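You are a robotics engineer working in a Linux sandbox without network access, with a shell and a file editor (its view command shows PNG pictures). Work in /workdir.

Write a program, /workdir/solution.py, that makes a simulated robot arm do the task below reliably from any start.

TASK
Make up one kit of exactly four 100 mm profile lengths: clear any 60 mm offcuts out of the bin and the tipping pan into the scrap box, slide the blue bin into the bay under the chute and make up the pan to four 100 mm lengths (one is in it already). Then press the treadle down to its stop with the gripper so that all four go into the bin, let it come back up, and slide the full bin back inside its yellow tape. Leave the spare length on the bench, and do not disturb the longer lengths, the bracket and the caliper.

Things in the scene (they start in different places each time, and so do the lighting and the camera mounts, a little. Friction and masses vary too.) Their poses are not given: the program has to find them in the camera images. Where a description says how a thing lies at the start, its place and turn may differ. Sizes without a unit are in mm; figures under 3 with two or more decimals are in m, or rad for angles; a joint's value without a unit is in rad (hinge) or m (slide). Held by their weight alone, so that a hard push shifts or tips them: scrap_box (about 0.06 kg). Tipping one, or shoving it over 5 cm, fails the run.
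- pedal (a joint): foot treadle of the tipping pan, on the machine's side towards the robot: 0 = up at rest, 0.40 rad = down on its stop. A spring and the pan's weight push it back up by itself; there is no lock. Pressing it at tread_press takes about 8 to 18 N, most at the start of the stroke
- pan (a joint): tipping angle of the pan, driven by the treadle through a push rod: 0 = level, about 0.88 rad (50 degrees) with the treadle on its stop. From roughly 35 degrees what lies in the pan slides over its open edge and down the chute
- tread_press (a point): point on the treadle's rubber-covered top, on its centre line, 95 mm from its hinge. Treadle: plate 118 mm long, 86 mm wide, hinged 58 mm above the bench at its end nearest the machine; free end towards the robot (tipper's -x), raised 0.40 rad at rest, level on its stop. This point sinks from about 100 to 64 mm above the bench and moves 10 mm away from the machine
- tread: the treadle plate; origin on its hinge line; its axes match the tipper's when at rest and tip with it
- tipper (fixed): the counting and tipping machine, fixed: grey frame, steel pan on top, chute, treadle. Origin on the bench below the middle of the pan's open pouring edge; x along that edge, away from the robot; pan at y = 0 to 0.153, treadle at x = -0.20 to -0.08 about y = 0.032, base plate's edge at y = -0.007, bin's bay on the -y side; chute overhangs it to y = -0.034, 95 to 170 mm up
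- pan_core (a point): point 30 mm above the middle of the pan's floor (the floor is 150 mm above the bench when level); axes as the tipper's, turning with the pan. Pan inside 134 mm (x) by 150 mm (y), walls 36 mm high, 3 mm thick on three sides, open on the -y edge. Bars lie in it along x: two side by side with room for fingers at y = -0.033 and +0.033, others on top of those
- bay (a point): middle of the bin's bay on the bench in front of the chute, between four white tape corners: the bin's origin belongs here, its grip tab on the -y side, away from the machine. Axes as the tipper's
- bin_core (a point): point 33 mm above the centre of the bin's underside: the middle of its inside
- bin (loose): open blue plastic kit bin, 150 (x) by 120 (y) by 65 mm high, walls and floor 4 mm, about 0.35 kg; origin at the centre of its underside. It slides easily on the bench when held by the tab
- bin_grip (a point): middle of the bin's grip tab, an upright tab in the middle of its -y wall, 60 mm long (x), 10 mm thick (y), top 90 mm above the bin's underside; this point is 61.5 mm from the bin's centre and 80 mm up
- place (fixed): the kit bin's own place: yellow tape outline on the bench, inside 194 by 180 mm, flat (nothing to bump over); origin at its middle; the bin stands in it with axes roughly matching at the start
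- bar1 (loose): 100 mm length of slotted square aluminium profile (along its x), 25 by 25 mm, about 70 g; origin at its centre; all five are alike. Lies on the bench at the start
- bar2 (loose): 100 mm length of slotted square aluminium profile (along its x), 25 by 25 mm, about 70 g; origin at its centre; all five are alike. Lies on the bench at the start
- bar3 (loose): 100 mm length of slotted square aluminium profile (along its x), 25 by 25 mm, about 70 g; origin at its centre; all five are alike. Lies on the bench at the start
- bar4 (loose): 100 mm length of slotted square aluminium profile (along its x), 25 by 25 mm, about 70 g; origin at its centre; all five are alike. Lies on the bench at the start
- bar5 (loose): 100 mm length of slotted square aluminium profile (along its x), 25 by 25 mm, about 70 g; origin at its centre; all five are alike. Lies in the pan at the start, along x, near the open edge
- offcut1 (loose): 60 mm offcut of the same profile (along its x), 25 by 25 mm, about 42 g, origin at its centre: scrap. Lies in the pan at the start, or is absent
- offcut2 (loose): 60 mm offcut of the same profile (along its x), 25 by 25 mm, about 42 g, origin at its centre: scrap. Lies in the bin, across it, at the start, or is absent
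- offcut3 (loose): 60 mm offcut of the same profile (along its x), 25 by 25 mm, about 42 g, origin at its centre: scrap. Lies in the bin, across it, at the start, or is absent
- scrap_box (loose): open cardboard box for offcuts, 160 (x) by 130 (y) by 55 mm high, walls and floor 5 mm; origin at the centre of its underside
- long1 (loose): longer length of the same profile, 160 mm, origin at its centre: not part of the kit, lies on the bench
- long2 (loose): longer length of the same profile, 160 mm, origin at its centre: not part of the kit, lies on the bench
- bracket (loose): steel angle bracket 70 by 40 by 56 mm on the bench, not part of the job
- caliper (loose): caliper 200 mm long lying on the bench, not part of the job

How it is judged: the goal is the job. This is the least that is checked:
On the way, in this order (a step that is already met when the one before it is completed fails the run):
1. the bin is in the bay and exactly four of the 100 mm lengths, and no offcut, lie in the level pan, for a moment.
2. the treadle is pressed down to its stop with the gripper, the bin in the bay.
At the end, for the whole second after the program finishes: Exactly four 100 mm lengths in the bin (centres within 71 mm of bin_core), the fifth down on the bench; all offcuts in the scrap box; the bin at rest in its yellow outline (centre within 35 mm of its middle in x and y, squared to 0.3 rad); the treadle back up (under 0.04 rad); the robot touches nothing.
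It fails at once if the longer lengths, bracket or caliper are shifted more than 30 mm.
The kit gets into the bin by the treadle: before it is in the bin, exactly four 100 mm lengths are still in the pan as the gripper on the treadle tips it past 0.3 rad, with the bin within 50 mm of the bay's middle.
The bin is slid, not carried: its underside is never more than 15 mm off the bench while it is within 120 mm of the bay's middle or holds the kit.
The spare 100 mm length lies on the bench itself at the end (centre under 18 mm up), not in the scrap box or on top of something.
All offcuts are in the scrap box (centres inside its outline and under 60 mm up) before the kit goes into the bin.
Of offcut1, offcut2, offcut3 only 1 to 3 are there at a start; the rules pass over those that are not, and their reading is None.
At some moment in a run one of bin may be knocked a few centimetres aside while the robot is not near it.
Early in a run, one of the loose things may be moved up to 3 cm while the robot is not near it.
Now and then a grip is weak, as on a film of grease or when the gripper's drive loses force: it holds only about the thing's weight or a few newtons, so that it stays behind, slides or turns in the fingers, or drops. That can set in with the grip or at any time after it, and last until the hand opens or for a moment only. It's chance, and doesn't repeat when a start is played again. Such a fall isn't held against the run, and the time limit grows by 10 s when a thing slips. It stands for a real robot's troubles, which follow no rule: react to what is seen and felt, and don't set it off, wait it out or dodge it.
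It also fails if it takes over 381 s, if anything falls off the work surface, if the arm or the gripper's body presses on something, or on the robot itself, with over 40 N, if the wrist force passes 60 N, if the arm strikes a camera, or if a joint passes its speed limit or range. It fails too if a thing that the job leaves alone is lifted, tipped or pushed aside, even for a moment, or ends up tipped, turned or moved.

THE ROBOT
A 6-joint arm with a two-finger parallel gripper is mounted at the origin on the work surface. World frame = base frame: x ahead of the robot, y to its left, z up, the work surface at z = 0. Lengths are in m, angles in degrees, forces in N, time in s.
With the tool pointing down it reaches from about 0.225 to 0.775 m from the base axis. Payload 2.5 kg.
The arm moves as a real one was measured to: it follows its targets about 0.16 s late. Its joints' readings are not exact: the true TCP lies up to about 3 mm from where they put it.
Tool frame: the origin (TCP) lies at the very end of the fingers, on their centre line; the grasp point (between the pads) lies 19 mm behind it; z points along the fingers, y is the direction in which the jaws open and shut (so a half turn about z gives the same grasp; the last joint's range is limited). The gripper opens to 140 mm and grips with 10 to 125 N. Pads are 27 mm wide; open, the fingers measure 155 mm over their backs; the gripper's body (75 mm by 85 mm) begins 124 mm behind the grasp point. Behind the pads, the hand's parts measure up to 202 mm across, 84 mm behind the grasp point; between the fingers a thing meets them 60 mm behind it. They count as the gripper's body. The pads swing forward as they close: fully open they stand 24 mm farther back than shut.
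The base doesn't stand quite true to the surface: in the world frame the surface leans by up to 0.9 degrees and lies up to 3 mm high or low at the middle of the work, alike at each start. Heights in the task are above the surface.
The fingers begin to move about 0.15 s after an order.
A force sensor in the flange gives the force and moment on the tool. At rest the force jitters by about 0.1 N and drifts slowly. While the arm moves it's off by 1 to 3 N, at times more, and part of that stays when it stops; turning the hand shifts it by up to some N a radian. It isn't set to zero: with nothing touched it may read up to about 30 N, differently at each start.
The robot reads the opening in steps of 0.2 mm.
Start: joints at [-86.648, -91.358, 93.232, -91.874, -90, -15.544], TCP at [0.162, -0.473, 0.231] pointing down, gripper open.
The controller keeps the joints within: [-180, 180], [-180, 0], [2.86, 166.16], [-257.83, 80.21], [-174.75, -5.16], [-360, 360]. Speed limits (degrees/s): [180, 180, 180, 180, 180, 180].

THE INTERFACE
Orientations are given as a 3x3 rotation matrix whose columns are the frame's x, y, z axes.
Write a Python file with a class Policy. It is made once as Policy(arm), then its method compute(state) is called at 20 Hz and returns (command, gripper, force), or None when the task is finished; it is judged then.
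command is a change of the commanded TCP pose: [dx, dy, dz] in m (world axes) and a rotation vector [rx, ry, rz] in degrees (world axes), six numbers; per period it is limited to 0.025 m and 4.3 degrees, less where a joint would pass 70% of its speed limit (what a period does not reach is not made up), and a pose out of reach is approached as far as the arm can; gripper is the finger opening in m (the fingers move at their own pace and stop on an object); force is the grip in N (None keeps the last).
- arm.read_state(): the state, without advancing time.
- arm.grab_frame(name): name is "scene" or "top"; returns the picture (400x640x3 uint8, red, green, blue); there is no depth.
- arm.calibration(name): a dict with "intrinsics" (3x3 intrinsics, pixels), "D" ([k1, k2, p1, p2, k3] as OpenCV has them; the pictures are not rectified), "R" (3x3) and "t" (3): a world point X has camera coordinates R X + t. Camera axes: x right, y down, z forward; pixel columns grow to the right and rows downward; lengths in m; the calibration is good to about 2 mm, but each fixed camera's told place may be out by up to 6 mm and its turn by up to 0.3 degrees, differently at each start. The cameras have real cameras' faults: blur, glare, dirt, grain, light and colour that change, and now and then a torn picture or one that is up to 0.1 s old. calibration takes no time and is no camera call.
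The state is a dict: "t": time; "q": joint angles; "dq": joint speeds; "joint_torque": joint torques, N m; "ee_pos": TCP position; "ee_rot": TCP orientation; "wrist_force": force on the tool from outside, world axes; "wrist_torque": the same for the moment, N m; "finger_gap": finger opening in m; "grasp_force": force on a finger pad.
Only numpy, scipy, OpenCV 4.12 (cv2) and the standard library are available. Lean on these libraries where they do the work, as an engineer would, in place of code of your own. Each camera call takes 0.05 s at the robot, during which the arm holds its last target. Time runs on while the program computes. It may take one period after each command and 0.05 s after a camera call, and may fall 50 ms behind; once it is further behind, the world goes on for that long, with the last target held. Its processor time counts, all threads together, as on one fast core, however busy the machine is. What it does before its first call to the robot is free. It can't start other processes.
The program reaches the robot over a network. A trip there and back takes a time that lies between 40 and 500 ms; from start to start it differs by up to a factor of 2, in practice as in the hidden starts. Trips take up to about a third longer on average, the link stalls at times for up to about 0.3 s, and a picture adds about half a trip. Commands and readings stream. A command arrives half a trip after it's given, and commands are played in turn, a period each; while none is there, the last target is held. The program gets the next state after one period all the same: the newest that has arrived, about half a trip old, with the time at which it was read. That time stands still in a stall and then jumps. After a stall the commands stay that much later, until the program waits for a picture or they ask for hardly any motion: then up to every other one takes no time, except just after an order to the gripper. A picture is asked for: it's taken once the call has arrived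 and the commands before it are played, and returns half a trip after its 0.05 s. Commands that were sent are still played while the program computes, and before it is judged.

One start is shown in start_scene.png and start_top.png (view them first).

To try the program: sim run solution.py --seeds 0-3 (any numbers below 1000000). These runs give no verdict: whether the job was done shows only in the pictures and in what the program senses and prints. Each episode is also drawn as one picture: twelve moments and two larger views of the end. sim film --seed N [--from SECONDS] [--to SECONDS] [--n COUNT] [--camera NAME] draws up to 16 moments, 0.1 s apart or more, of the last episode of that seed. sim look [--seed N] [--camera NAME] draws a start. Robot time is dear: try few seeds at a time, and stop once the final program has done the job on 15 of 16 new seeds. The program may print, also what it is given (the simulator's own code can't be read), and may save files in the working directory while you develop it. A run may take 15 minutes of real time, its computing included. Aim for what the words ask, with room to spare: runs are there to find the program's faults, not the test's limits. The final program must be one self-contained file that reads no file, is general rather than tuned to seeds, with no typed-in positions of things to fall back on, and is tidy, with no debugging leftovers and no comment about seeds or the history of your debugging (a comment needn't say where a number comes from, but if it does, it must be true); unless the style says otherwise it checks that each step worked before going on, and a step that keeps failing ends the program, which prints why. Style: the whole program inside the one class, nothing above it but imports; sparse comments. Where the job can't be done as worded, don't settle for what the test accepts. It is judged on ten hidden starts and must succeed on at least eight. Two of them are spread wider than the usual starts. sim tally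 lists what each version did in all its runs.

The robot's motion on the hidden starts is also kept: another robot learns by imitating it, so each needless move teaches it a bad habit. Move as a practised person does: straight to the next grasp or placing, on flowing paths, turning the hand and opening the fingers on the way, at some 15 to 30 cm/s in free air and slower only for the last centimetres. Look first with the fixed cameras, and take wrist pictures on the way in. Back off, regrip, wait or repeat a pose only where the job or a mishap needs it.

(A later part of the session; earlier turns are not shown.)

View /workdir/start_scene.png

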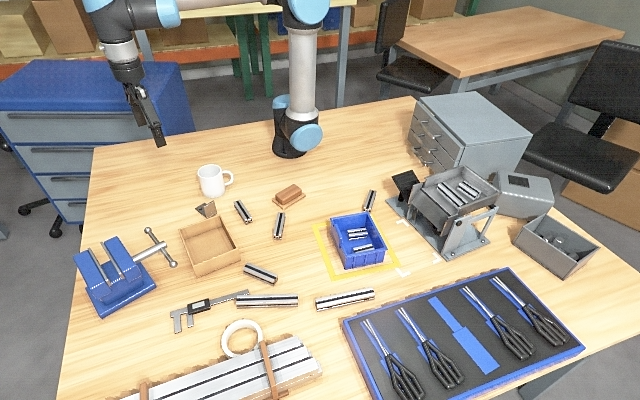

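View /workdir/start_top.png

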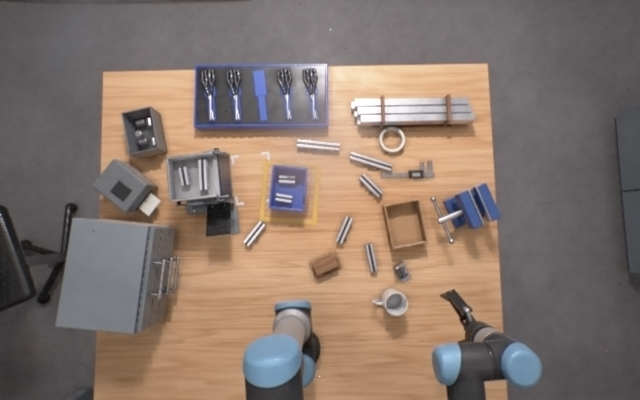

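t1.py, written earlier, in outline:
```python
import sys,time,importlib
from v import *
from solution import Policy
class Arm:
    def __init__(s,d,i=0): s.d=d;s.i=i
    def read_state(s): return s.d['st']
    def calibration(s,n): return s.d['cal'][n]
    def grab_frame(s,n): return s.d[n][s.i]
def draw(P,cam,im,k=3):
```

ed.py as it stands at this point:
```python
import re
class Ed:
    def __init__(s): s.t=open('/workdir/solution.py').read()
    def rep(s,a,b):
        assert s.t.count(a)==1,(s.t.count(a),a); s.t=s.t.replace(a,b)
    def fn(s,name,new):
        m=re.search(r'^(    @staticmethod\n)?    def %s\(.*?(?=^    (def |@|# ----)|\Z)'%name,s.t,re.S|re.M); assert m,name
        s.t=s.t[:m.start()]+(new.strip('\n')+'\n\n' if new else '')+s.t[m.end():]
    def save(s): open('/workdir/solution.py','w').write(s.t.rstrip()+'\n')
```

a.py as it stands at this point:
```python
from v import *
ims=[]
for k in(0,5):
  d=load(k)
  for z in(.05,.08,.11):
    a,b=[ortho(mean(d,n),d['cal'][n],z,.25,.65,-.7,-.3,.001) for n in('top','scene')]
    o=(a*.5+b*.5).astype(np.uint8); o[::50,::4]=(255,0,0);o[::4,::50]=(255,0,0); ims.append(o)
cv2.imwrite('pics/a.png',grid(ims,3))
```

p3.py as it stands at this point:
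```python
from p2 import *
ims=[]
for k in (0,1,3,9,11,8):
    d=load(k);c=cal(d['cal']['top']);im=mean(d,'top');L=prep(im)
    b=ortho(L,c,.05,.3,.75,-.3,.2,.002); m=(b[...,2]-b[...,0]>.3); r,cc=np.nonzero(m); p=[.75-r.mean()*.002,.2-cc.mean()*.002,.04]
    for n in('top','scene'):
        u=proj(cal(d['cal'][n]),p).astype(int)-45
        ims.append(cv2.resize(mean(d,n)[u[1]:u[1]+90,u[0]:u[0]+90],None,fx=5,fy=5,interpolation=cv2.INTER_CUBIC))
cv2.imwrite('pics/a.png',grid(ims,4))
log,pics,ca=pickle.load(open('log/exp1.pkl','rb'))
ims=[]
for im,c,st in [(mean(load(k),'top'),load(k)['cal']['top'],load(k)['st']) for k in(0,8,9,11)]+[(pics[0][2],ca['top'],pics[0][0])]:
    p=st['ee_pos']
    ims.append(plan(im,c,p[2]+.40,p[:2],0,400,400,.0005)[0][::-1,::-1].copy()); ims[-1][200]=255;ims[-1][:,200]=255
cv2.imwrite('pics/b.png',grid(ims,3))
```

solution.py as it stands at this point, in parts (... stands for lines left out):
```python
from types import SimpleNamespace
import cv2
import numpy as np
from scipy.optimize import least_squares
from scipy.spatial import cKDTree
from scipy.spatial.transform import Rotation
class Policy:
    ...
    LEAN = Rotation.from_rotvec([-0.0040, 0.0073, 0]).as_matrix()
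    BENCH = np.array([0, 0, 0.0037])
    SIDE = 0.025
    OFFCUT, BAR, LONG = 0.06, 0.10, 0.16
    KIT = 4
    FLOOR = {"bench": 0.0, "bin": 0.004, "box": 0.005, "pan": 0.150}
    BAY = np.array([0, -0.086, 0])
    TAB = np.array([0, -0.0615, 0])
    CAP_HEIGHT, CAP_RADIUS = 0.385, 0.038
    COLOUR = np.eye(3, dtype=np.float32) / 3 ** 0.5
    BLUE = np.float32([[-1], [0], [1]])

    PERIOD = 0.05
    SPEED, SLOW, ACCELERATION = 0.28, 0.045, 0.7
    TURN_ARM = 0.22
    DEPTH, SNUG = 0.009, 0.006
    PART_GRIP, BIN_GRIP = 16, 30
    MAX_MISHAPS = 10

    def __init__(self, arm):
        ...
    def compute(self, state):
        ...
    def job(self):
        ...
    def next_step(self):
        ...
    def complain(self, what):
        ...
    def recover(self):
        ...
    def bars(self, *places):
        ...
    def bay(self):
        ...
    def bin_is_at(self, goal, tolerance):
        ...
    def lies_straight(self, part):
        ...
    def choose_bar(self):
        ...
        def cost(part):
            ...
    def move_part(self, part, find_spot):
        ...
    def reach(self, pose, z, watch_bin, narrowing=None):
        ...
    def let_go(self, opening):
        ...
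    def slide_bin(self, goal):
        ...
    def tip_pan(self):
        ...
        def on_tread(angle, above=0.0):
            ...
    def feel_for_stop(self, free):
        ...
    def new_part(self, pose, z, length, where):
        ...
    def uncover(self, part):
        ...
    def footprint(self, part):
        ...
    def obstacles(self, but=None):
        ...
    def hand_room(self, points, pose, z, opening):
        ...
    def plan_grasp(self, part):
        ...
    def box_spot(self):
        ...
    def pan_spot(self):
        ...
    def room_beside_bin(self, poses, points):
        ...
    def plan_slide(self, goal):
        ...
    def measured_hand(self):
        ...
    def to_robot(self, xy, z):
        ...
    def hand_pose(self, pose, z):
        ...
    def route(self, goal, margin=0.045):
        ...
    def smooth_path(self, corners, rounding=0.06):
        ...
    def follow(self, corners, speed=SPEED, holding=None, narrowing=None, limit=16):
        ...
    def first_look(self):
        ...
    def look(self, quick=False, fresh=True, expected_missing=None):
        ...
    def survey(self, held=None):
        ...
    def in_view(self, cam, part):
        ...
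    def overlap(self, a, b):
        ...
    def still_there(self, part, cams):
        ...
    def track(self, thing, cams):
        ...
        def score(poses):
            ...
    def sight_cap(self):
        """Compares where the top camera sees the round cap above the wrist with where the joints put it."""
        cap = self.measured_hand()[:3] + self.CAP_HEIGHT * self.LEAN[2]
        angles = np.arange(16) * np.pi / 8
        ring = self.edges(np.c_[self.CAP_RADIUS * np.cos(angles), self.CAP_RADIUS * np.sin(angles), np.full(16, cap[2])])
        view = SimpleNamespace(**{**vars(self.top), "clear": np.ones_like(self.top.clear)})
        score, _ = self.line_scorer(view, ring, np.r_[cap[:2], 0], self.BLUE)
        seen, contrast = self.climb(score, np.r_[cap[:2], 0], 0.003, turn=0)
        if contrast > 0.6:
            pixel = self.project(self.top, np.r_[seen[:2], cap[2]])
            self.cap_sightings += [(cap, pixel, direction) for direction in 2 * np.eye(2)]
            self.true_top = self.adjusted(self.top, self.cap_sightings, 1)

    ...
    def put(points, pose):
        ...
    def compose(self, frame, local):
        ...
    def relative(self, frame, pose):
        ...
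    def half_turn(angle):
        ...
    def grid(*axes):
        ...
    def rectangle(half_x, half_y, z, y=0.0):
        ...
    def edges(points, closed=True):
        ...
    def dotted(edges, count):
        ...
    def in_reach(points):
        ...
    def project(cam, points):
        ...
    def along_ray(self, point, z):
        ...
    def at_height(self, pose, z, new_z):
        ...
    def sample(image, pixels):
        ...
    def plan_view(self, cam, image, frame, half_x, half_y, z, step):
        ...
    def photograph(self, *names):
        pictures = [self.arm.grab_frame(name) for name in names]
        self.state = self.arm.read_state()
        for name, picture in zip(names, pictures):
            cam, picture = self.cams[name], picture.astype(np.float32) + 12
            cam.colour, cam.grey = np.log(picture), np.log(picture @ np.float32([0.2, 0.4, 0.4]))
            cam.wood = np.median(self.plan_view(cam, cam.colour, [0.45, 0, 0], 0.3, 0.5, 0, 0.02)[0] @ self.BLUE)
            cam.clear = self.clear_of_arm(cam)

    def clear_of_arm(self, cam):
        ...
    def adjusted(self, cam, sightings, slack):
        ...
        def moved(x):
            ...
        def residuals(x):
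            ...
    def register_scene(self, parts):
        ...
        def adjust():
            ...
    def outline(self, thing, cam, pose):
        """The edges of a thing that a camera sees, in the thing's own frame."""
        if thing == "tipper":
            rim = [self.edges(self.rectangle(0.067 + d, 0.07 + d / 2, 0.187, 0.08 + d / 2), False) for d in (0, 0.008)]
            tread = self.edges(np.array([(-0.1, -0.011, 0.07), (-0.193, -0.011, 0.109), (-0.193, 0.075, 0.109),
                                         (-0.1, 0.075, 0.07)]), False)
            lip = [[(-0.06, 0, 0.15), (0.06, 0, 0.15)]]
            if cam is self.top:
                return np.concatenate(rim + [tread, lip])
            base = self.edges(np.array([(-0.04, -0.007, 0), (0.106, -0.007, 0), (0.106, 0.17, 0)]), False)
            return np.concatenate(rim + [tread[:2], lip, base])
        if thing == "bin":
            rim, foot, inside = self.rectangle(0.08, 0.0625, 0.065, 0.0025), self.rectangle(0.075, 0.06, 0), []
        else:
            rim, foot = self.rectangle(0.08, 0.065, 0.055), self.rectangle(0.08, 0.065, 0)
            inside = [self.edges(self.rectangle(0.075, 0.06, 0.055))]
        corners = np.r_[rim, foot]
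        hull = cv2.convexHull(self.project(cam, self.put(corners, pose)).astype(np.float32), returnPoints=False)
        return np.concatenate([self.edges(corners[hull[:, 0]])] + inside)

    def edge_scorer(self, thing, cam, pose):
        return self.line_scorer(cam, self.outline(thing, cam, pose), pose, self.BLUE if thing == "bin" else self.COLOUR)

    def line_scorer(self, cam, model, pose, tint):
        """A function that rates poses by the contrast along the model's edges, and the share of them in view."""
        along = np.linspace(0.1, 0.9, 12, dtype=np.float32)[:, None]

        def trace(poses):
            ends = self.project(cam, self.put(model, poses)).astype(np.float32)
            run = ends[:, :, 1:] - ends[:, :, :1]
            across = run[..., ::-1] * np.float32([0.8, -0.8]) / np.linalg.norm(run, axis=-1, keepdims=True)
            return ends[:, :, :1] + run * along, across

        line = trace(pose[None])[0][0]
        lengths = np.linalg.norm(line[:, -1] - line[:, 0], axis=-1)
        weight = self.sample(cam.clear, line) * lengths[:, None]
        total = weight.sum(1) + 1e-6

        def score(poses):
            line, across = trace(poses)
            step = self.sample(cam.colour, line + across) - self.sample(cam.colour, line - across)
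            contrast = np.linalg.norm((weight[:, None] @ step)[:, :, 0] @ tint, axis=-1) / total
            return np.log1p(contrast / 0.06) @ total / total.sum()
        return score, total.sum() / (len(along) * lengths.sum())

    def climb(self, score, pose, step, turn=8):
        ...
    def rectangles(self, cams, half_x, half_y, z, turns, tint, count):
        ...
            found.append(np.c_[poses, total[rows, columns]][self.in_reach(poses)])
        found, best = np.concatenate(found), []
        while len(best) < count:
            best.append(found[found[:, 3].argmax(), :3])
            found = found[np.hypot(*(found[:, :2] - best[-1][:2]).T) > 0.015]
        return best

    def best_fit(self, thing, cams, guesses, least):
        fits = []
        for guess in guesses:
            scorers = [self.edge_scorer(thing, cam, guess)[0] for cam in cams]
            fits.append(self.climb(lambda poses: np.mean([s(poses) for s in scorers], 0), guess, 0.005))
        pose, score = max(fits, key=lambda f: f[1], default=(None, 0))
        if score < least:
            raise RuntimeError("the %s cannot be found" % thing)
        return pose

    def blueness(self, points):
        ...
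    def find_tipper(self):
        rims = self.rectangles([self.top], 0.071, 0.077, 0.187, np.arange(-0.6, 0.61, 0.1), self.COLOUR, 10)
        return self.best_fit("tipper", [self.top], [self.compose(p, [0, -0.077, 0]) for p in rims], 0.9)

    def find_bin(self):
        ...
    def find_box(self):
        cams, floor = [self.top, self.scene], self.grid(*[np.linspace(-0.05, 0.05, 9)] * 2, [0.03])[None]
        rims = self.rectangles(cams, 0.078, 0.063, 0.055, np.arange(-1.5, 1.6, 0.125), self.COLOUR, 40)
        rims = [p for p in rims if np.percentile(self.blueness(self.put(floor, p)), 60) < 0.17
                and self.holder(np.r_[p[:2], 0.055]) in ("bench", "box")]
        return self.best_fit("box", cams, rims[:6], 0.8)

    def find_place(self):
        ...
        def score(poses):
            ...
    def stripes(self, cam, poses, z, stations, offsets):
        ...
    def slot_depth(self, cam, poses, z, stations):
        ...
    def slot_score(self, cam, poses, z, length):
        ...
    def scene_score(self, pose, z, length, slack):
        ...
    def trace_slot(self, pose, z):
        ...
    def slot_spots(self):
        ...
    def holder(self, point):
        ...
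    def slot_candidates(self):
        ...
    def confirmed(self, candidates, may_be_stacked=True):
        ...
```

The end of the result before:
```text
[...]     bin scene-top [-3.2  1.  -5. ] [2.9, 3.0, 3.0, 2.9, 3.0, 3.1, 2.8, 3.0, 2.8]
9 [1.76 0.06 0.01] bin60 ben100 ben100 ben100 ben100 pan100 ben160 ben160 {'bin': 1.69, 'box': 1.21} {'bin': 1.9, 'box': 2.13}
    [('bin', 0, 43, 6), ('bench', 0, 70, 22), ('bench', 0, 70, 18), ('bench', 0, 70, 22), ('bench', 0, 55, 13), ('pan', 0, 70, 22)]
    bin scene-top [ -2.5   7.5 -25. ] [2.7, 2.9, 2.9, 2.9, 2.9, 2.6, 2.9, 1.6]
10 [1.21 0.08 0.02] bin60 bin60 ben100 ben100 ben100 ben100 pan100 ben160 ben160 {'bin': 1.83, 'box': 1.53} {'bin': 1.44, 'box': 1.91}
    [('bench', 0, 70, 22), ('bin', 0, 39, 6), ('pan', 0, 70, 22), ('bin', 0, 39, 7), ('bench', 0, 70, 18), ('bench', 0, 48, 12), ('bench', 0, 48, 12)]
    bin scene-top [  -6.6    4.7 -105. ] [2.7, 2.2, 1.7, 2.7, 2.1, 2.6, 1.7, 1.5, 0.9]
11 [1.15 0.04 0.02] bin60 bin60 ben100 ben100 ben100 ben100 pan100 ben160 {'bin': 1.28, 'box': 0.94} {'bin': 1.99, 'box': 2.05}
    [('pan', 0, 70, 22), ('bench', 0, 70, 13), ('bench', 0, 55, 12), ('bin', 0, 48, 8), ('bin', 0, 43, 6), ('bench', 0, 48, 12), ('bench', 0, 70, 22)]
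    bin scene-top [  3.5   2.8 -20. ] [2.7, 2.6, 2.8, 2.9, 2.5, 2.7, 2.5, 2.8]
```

```bash
cd /workdir; cat > a.py <<'E'
from t1 import *
ims=[]
for k in(0,2,3,5,9,10):
    d=load(k);P=Policy(Arm(d));P.first_look()
    a=P.best_fit('bin',[P.top],[P.frames['bin']],0);b=P.best_fit('bin',[P.scene],[P.frames['bin']],0)
    for cam in(P.top,P.scene):
        u=P.project(cam,np.r_[a[:2],.03]).astype(int)-42
        ch=((cam.colour@P.BLUE)[...,0]*100+128).clip(0,255).astype(np.uint8)
        z=cv2.cvtColor(cv2.resize(ch[u[1]:u[1]+84,u[0]:u[0]+84],None,fx=5,fy=5,interpolation=cv2.INTER_NEAREST),cv2.COLOR_GRAY2RGB)
        for p,col in((a,(255,0,0)),(b,(0,255,0))):
            for s,t in ((P.project(cam,P.put(P.outline('bin',cam,p),p))-u+.5)*5-.5).round().astype(int): cv2.line(z,tuple(map(int,s)),tuple(map(int,t)),col,1)
        ims.append(z)
cv2.imwrite('pics/a.png',grid(ims,4))
E
python3 a.py
```

View /workdir/pics/a.png

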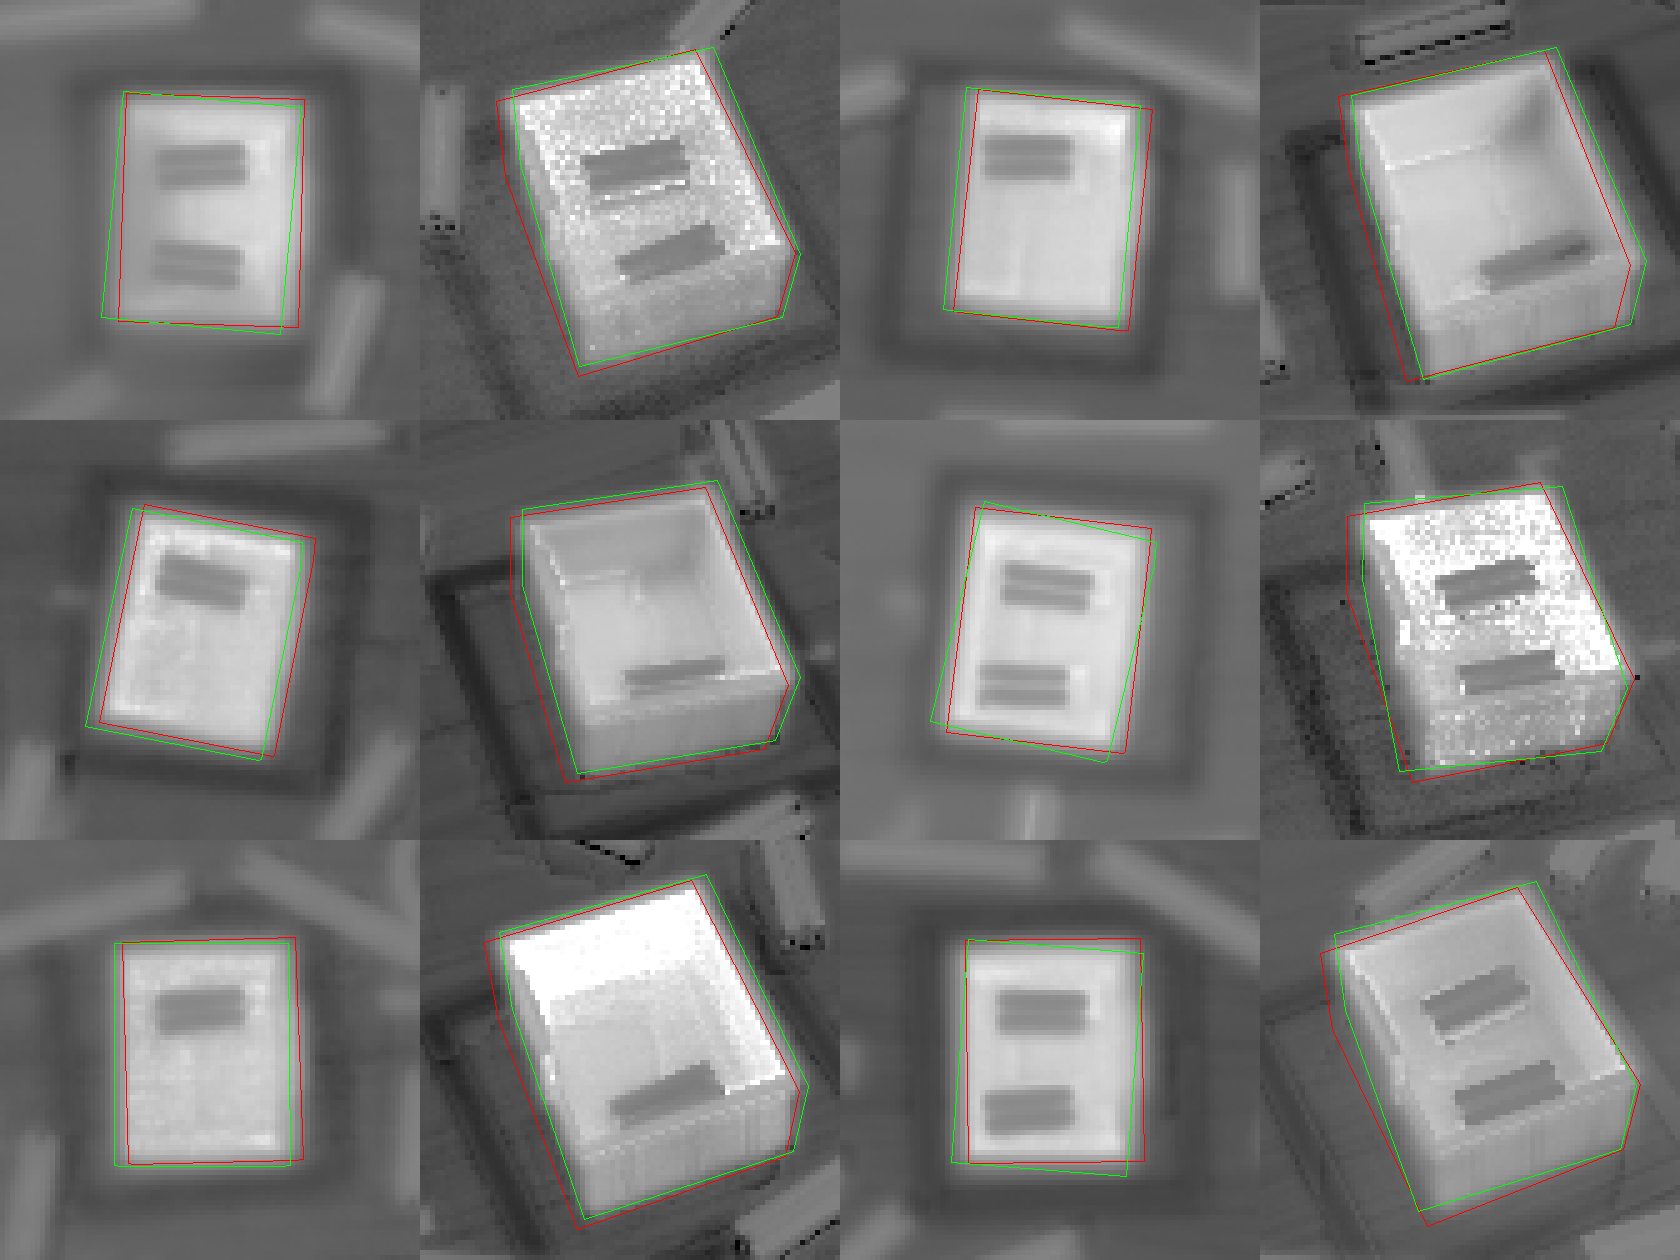

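```bash
cd /workdir; python3 - <<'E'
from ed import Ed
e=Ed()
e.rep("rim, foot, inside = self.rectangle(0.08, 0.0625, 0.065, 0.0025), self.rectangle(0.075, 0.06, 0), []","rim, foot, inside = self.rectangle(*self.BD[0]), self.rectangle(*self.BD[1]), []")
e.rep("    PERIOD = 0.05","    BD=[(0.078, 0.0615, 0.065, 0.0015),(0.075, 0.06, 0)]\n    PERIOD = 0.05")
e.rep("""pose, self.BLUE if thing == "bin" else self.COLOUR)""","""pose, by_colour=thing == "bin")""")
e.rep("def line_scorer(self, cam, model, pose, tint):","def line_scorer(self, cam, model, pose, by_colour):")
e.rep("""dtype=np.float32)[:, None]

        def trace""","""dtype=np.float32)[:, None]
        image, half_width = (cam.blue, 1.8) if by_colour else (cam.colour, 0.8)

        def trace""")
e.rep("np.float32([0.8, -0.8])","np.float32([half_width, -half_width])")
e.rep("""            step = self.sample(cam.colour, line + across) - self.sample(cam.colour, line - across)
            contrast = np.linalg.norm((weight[:, None] @ step)[:, :, 0] @ tint, axis=-1) / total
            return np.log1p(contrast / 0.06) @""","""            step = self.sample(image, line + across) - self.sample(image, line - across)
            contrast = np.linalg.norm((weight[:, None] @ step)[:, :, 0], axis=-1) / total
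            return np.log1p(contrast / 0.1) @""")
e.rep("""            cam.wood = np.median(self.plan_view(cam, cam.colour, [0.45, 0, 0], 0.3, 0.5, 0, 0.02)[0] @ self.BLUE)
""","""            cam.blue = cv2.GaussianBlur(np.tanh(1.5 * cam.colour @ self.BLUE), (0, 0), 0.8)[..., None]
            cam.wood = np.median(self.plan_view(cam, cam.colour, [0.45, 0, 0], 0.3, 0.5, 0, 0.02)[0] @ self.BLUE)
""")
e.rep("np.r_[cap[:2], 0], self.BLUE)","np.r_[cap[:2], 0], by_colour=True)")
e.save()
E
cat > a.py <<'E'
from t1 import *
PP=[]
for k in range(12):
    P=Policy(Arm(load(k)));P.first_look();PP.append(P)
for BD in ([(0.078, 0.0615, 0.065, 0.0015),(0.075, 0.06, 0)],[(0.078, 0.061, 0.065, 0.001),(0.077, 0.058, 0,.002)],[(0.078, 0.063, 0.065, 0.0),(0.075, 0.058, 0,.002)],[(0.078, 0.063, 0.065, 0.000),(0.075, 0.06, 0)]):
  Policy.BD=BD;R=[]
  for P in PP:
    a=P.best_fit('bin',[P.top],[P.frames['bin']],0);b=P.best_fit('bin',[P.scene],[P.frames['bin']],0)
    R.append(np.r_[P.relative(a,b)*1e3,P.edge_scorer('bin',P.top,a)[0](a[None]),P.edge_scorer('bin',P.scene,b)[0](b[None])])
  print(np.mean(R,0).round(2),np.std(R,0).round(2))
Policy.BD=[(0.078, 0.0615, 0.065, 0.0015),(0.075, 0.06, 0)]
A=[]
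for k,P in enumerate(PP):
    a=P.best_fit('bin',[P.top],[P.frames['bin']],0)
    A.append([P.plan_view(c,load(k)[n][0],a,.1,.1,z,.00025)[0][::-1,::-1][:800,:800] for c,n,z in((P.top,'top',.065),(P.scene,'scene',.065),(P.scene,'scene',0),(P.scene,'scene',.09))])
O=np.mean(A,0).astype(np.uint8).copy()
for o in O: o[::40,::5]=(255,0,0);o[::5,::40]=(255,0,0);o[400]=0;o[:,400]=0
cv2.imwrite('pics/b.png',grid(O,2))
E
python3 a.py
```

View /workdir/pics/b.png

```text
[-3.17  4.43 -6.25  2.1   2.14] [ 1.14  1.14 12.6   0.17  0.18]
[-4.74  3.   -8.75  2.09  2.17] [ 1.23  1.29 15.43  0.17  0.17]
[ -2.95   1.89 -16.67   2.12   2.18] [ 1.15  1.36 14.04  0.16  0.17]
[ -3.16   3.3  -18.75   2.12   2.14] [ 1.05  1.44 19.27  0.16  0.18]
```

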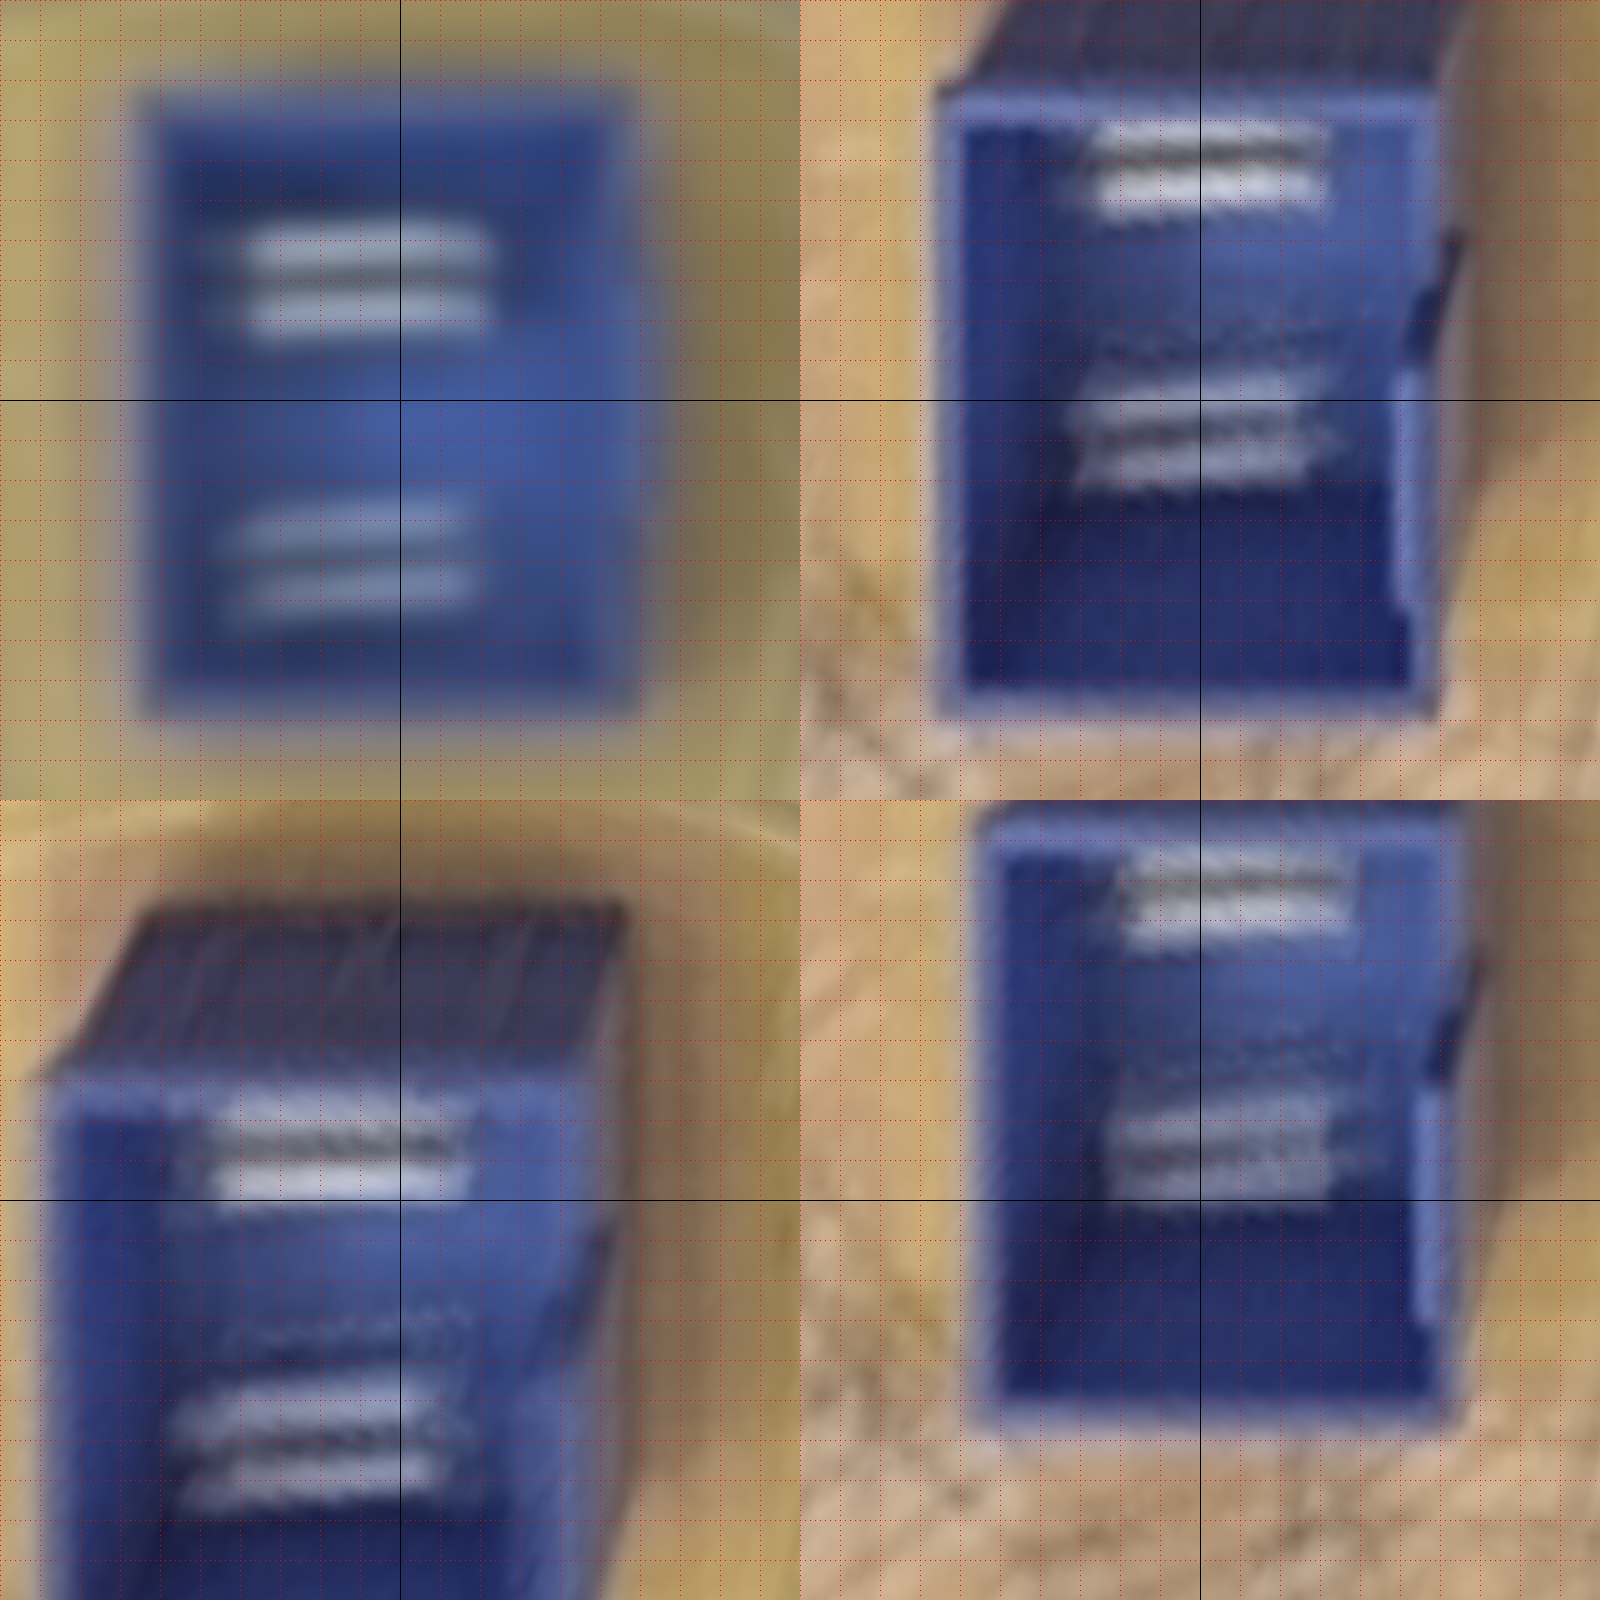

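```bash
cd /workdir; cat > a.py <<'E'
from t1 import *
PP=[]
Policy.BD=[(0.078, 0.064, 0.065, -0.001),(0.071, 0.056, 0)]
for k in range(12):
    P=Policy(Arm(load(k)));P.first_look();PP.append(P)
for BD in ([(0.078, 0.064, 0.065, -0.001),(0.071, 0.056, 0)],[(0.078, 0.064, 0.065, -0.001),(0.07, 0.058, 0)],[(0.079, 0.0645, 0.065, -0.0015),(0.07, 0.057, 0)]):
  Policy.BD=BD;R=[]
  for P in PP:
    a=P.best_fit('bin',[P.top],[P.frames['bin']],0);b=P.best_fit('bin',[P.scene],[P.frames['bin']],0)
    R.append(np.r_[P.relative(a,b)*1e3,P.edge_scorer('bin',P.top,a)[0](a[None]),P.edge_scorer('bin',P.scene,b)[0](b[None])])
  print(np.mean(R,0).round(2),np.std(R,0).round(2))
E
python3 a.py
python3 - <<'E'
from ed import Ed
e=Ed()
e.rep("self.rectangle(*self.BD[0]), self.rectangle(*self.BD[1])","self.rectangle(0.078, 0.064, 0.065, -0.001), self.rectangle(0.07, 0.057, 0)")
e.rep("    BD=[(0.078, 0.0615, 0.065, 0.0015),(0.075, 0.06, 0)]\n","")
e.rep('guesses, least)','guesses, least)')
e.rep('for p in rims], 0.9)','for p in rims], 0.7)')
e.rep('rims[:6], 0.8)','rims[:6], 0.6)')
e.save()
E
cat > tail.py <<'E'

import pickle, copy, os, time, traceback
Base=Policy
class Rec:
    def __init__(s,arm,o): s.a=arm;s.o=o
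    def read_state(s): return s.a.read_state()
    def calibration(s,n): return s.a.calibration(n)
    def grab_frame(s,n):
        im=s.a.grab_frame(n); s.o.put_log(('pic',n,im,s.a.read_state())); return im
class Policy(Base):
    def __init__(s,arm):
        st=arm.read_state(); cal={n:arm.calibration(n) for n in('top','scene')}
        s.f=open('/workdir/log/run_%d.pkl'%(time.time()*10),'wb'); s.put_log(('cal',cal,st)); print('log',s.f.name)
        Base.__init__(s,Rec(arm,s))
    def put_log(s,x): pickle.dump(x,s.f); s.f.flush()
    def snap(s,tag,r): s.put_log(('belief',tag,r,s.state,copy.deepcopy(s.frames),[{k:v for k,v in vars(p).items()} for p in s.parts],{n:(c.R,c.t) for n,c in list(s.cams.items())+[('true',s.true_top)]}))
    def compute(s,st):
        r=Base.compute(s,st); s.put_log(('st',st,s.hand.copy(),s.opening)); return r
    def look(s,*a,**k):
        before=[(p,p.pose.copy()) for p in s.parts]; fr=copy.deepcopy(s.frames); s.before=before
        r=Base.look(s,*a,**k); s.snap('look',r)
        for n in fr:
            if np.hypot(*(fr[n]-s.frames[n])[:2])>.004: print('  %.1f'%s.state['t'],n,'moved',((s.frames[n]-fr[n])*1e3).round())
        for p,q in before:
            if p.lost or np.hypot(*(p.pose-q)[:2])>.004: print('  %.1f'%s.state['t'],p.where,p.length,q.round(3),'lost' if p.lost else ((p.pose-q)*1e3).round())
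        return r
    def survey(s,*a,**k):
        r=Base.survey(s,*a,**k); s.snap('survey',r); print('  %.1f survey'%s.state['t'],r,' '.join('%s%d%s'%(p.where[:3],p.length*1000,'^'*int(p.z>s.FLOOR[p.where]+.03)) for p in sorted(s.parts,key=lambda p:(p.length,p.where)))); return r
    def next_step(s):
        r=Base.next_step(s)
        if r is not None:
            L=r.gi_frame.f_locals;p=L.get('part'); s.put_log(('step',r.__name__,s.state['t']))
            print('%.1f'%s.state['t'],r.__name__,(p.where,p.length,p.pose.round(3).tolist()) if p else '', 'cal',((s.to_robot([.5,0],0)-[.5,0])*1e3).round(1))
        return r
E
cat > go.sh <<'E'
#!/bin/bash
cd /workdir; cat solution.py tail.py > dev.py; sim run dev.py --seeds $1 | tee -a runs.txt
E
chmod +x go.sh; time ./go.sh 0
```

```text
[ -0.15   1.34 -17.92   2.13   2.18] [ 1.36  1.2  15.2   0.16  0.17]
[  0.29   1.99 -18.33   2.13   2.16] [ 1.28  1.32 15.72  0.16  0.17]
[  0.8    1.18 -19.58   2.14   2.17] [ 1.33  1.15 14.21  0.16  0.17]
seed 0: stopped at 6.31 s: the program stopped with an error, or used up its computing time (6.31 s, 0.82 s of it while the program computed)
  peaks (forces smoothed over 0.04 s; joint_speed as a share of its limit): {'wrist_N': 0.99, 'joint_speed': 0.26}
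  printed:
    Traceback (most recent call last):
      File "/workdir/dev.py", line 954, in compute
        r=Base.compute(s,st); s.put_log(('st',st,s.hand.copy(),s.opening)); return r
      File "/workdir/dev.py", line 61, in compute
        next(self.steps)
        ~~~~^^^^^^^^^^^^
      File "/workdir/dev.py", line 79, in job
        if not (yield from step):
                ^^^^^^^^^^^^^^^
      File "/workdir/dev.py", line 153, in move_part
        self.parts.remove(part)
        ~~~~~~~~~~~~~~~~~^^^^^^
    ValueError: The truth value of an array with more than one element is ambiguous. Use a.any() or a.all()
    log /workdir/log/run_17992176268.pkl
    0.7 move_part ('bin', 0.06, [0.565, -0.106, 1.455]) cal [0. 0.]
seed 0 drawn, picture: /workdir/pics/film_18_0.png
1 run

real	0m23.701s
user	0m0.041s
sys	0m0.043s
```

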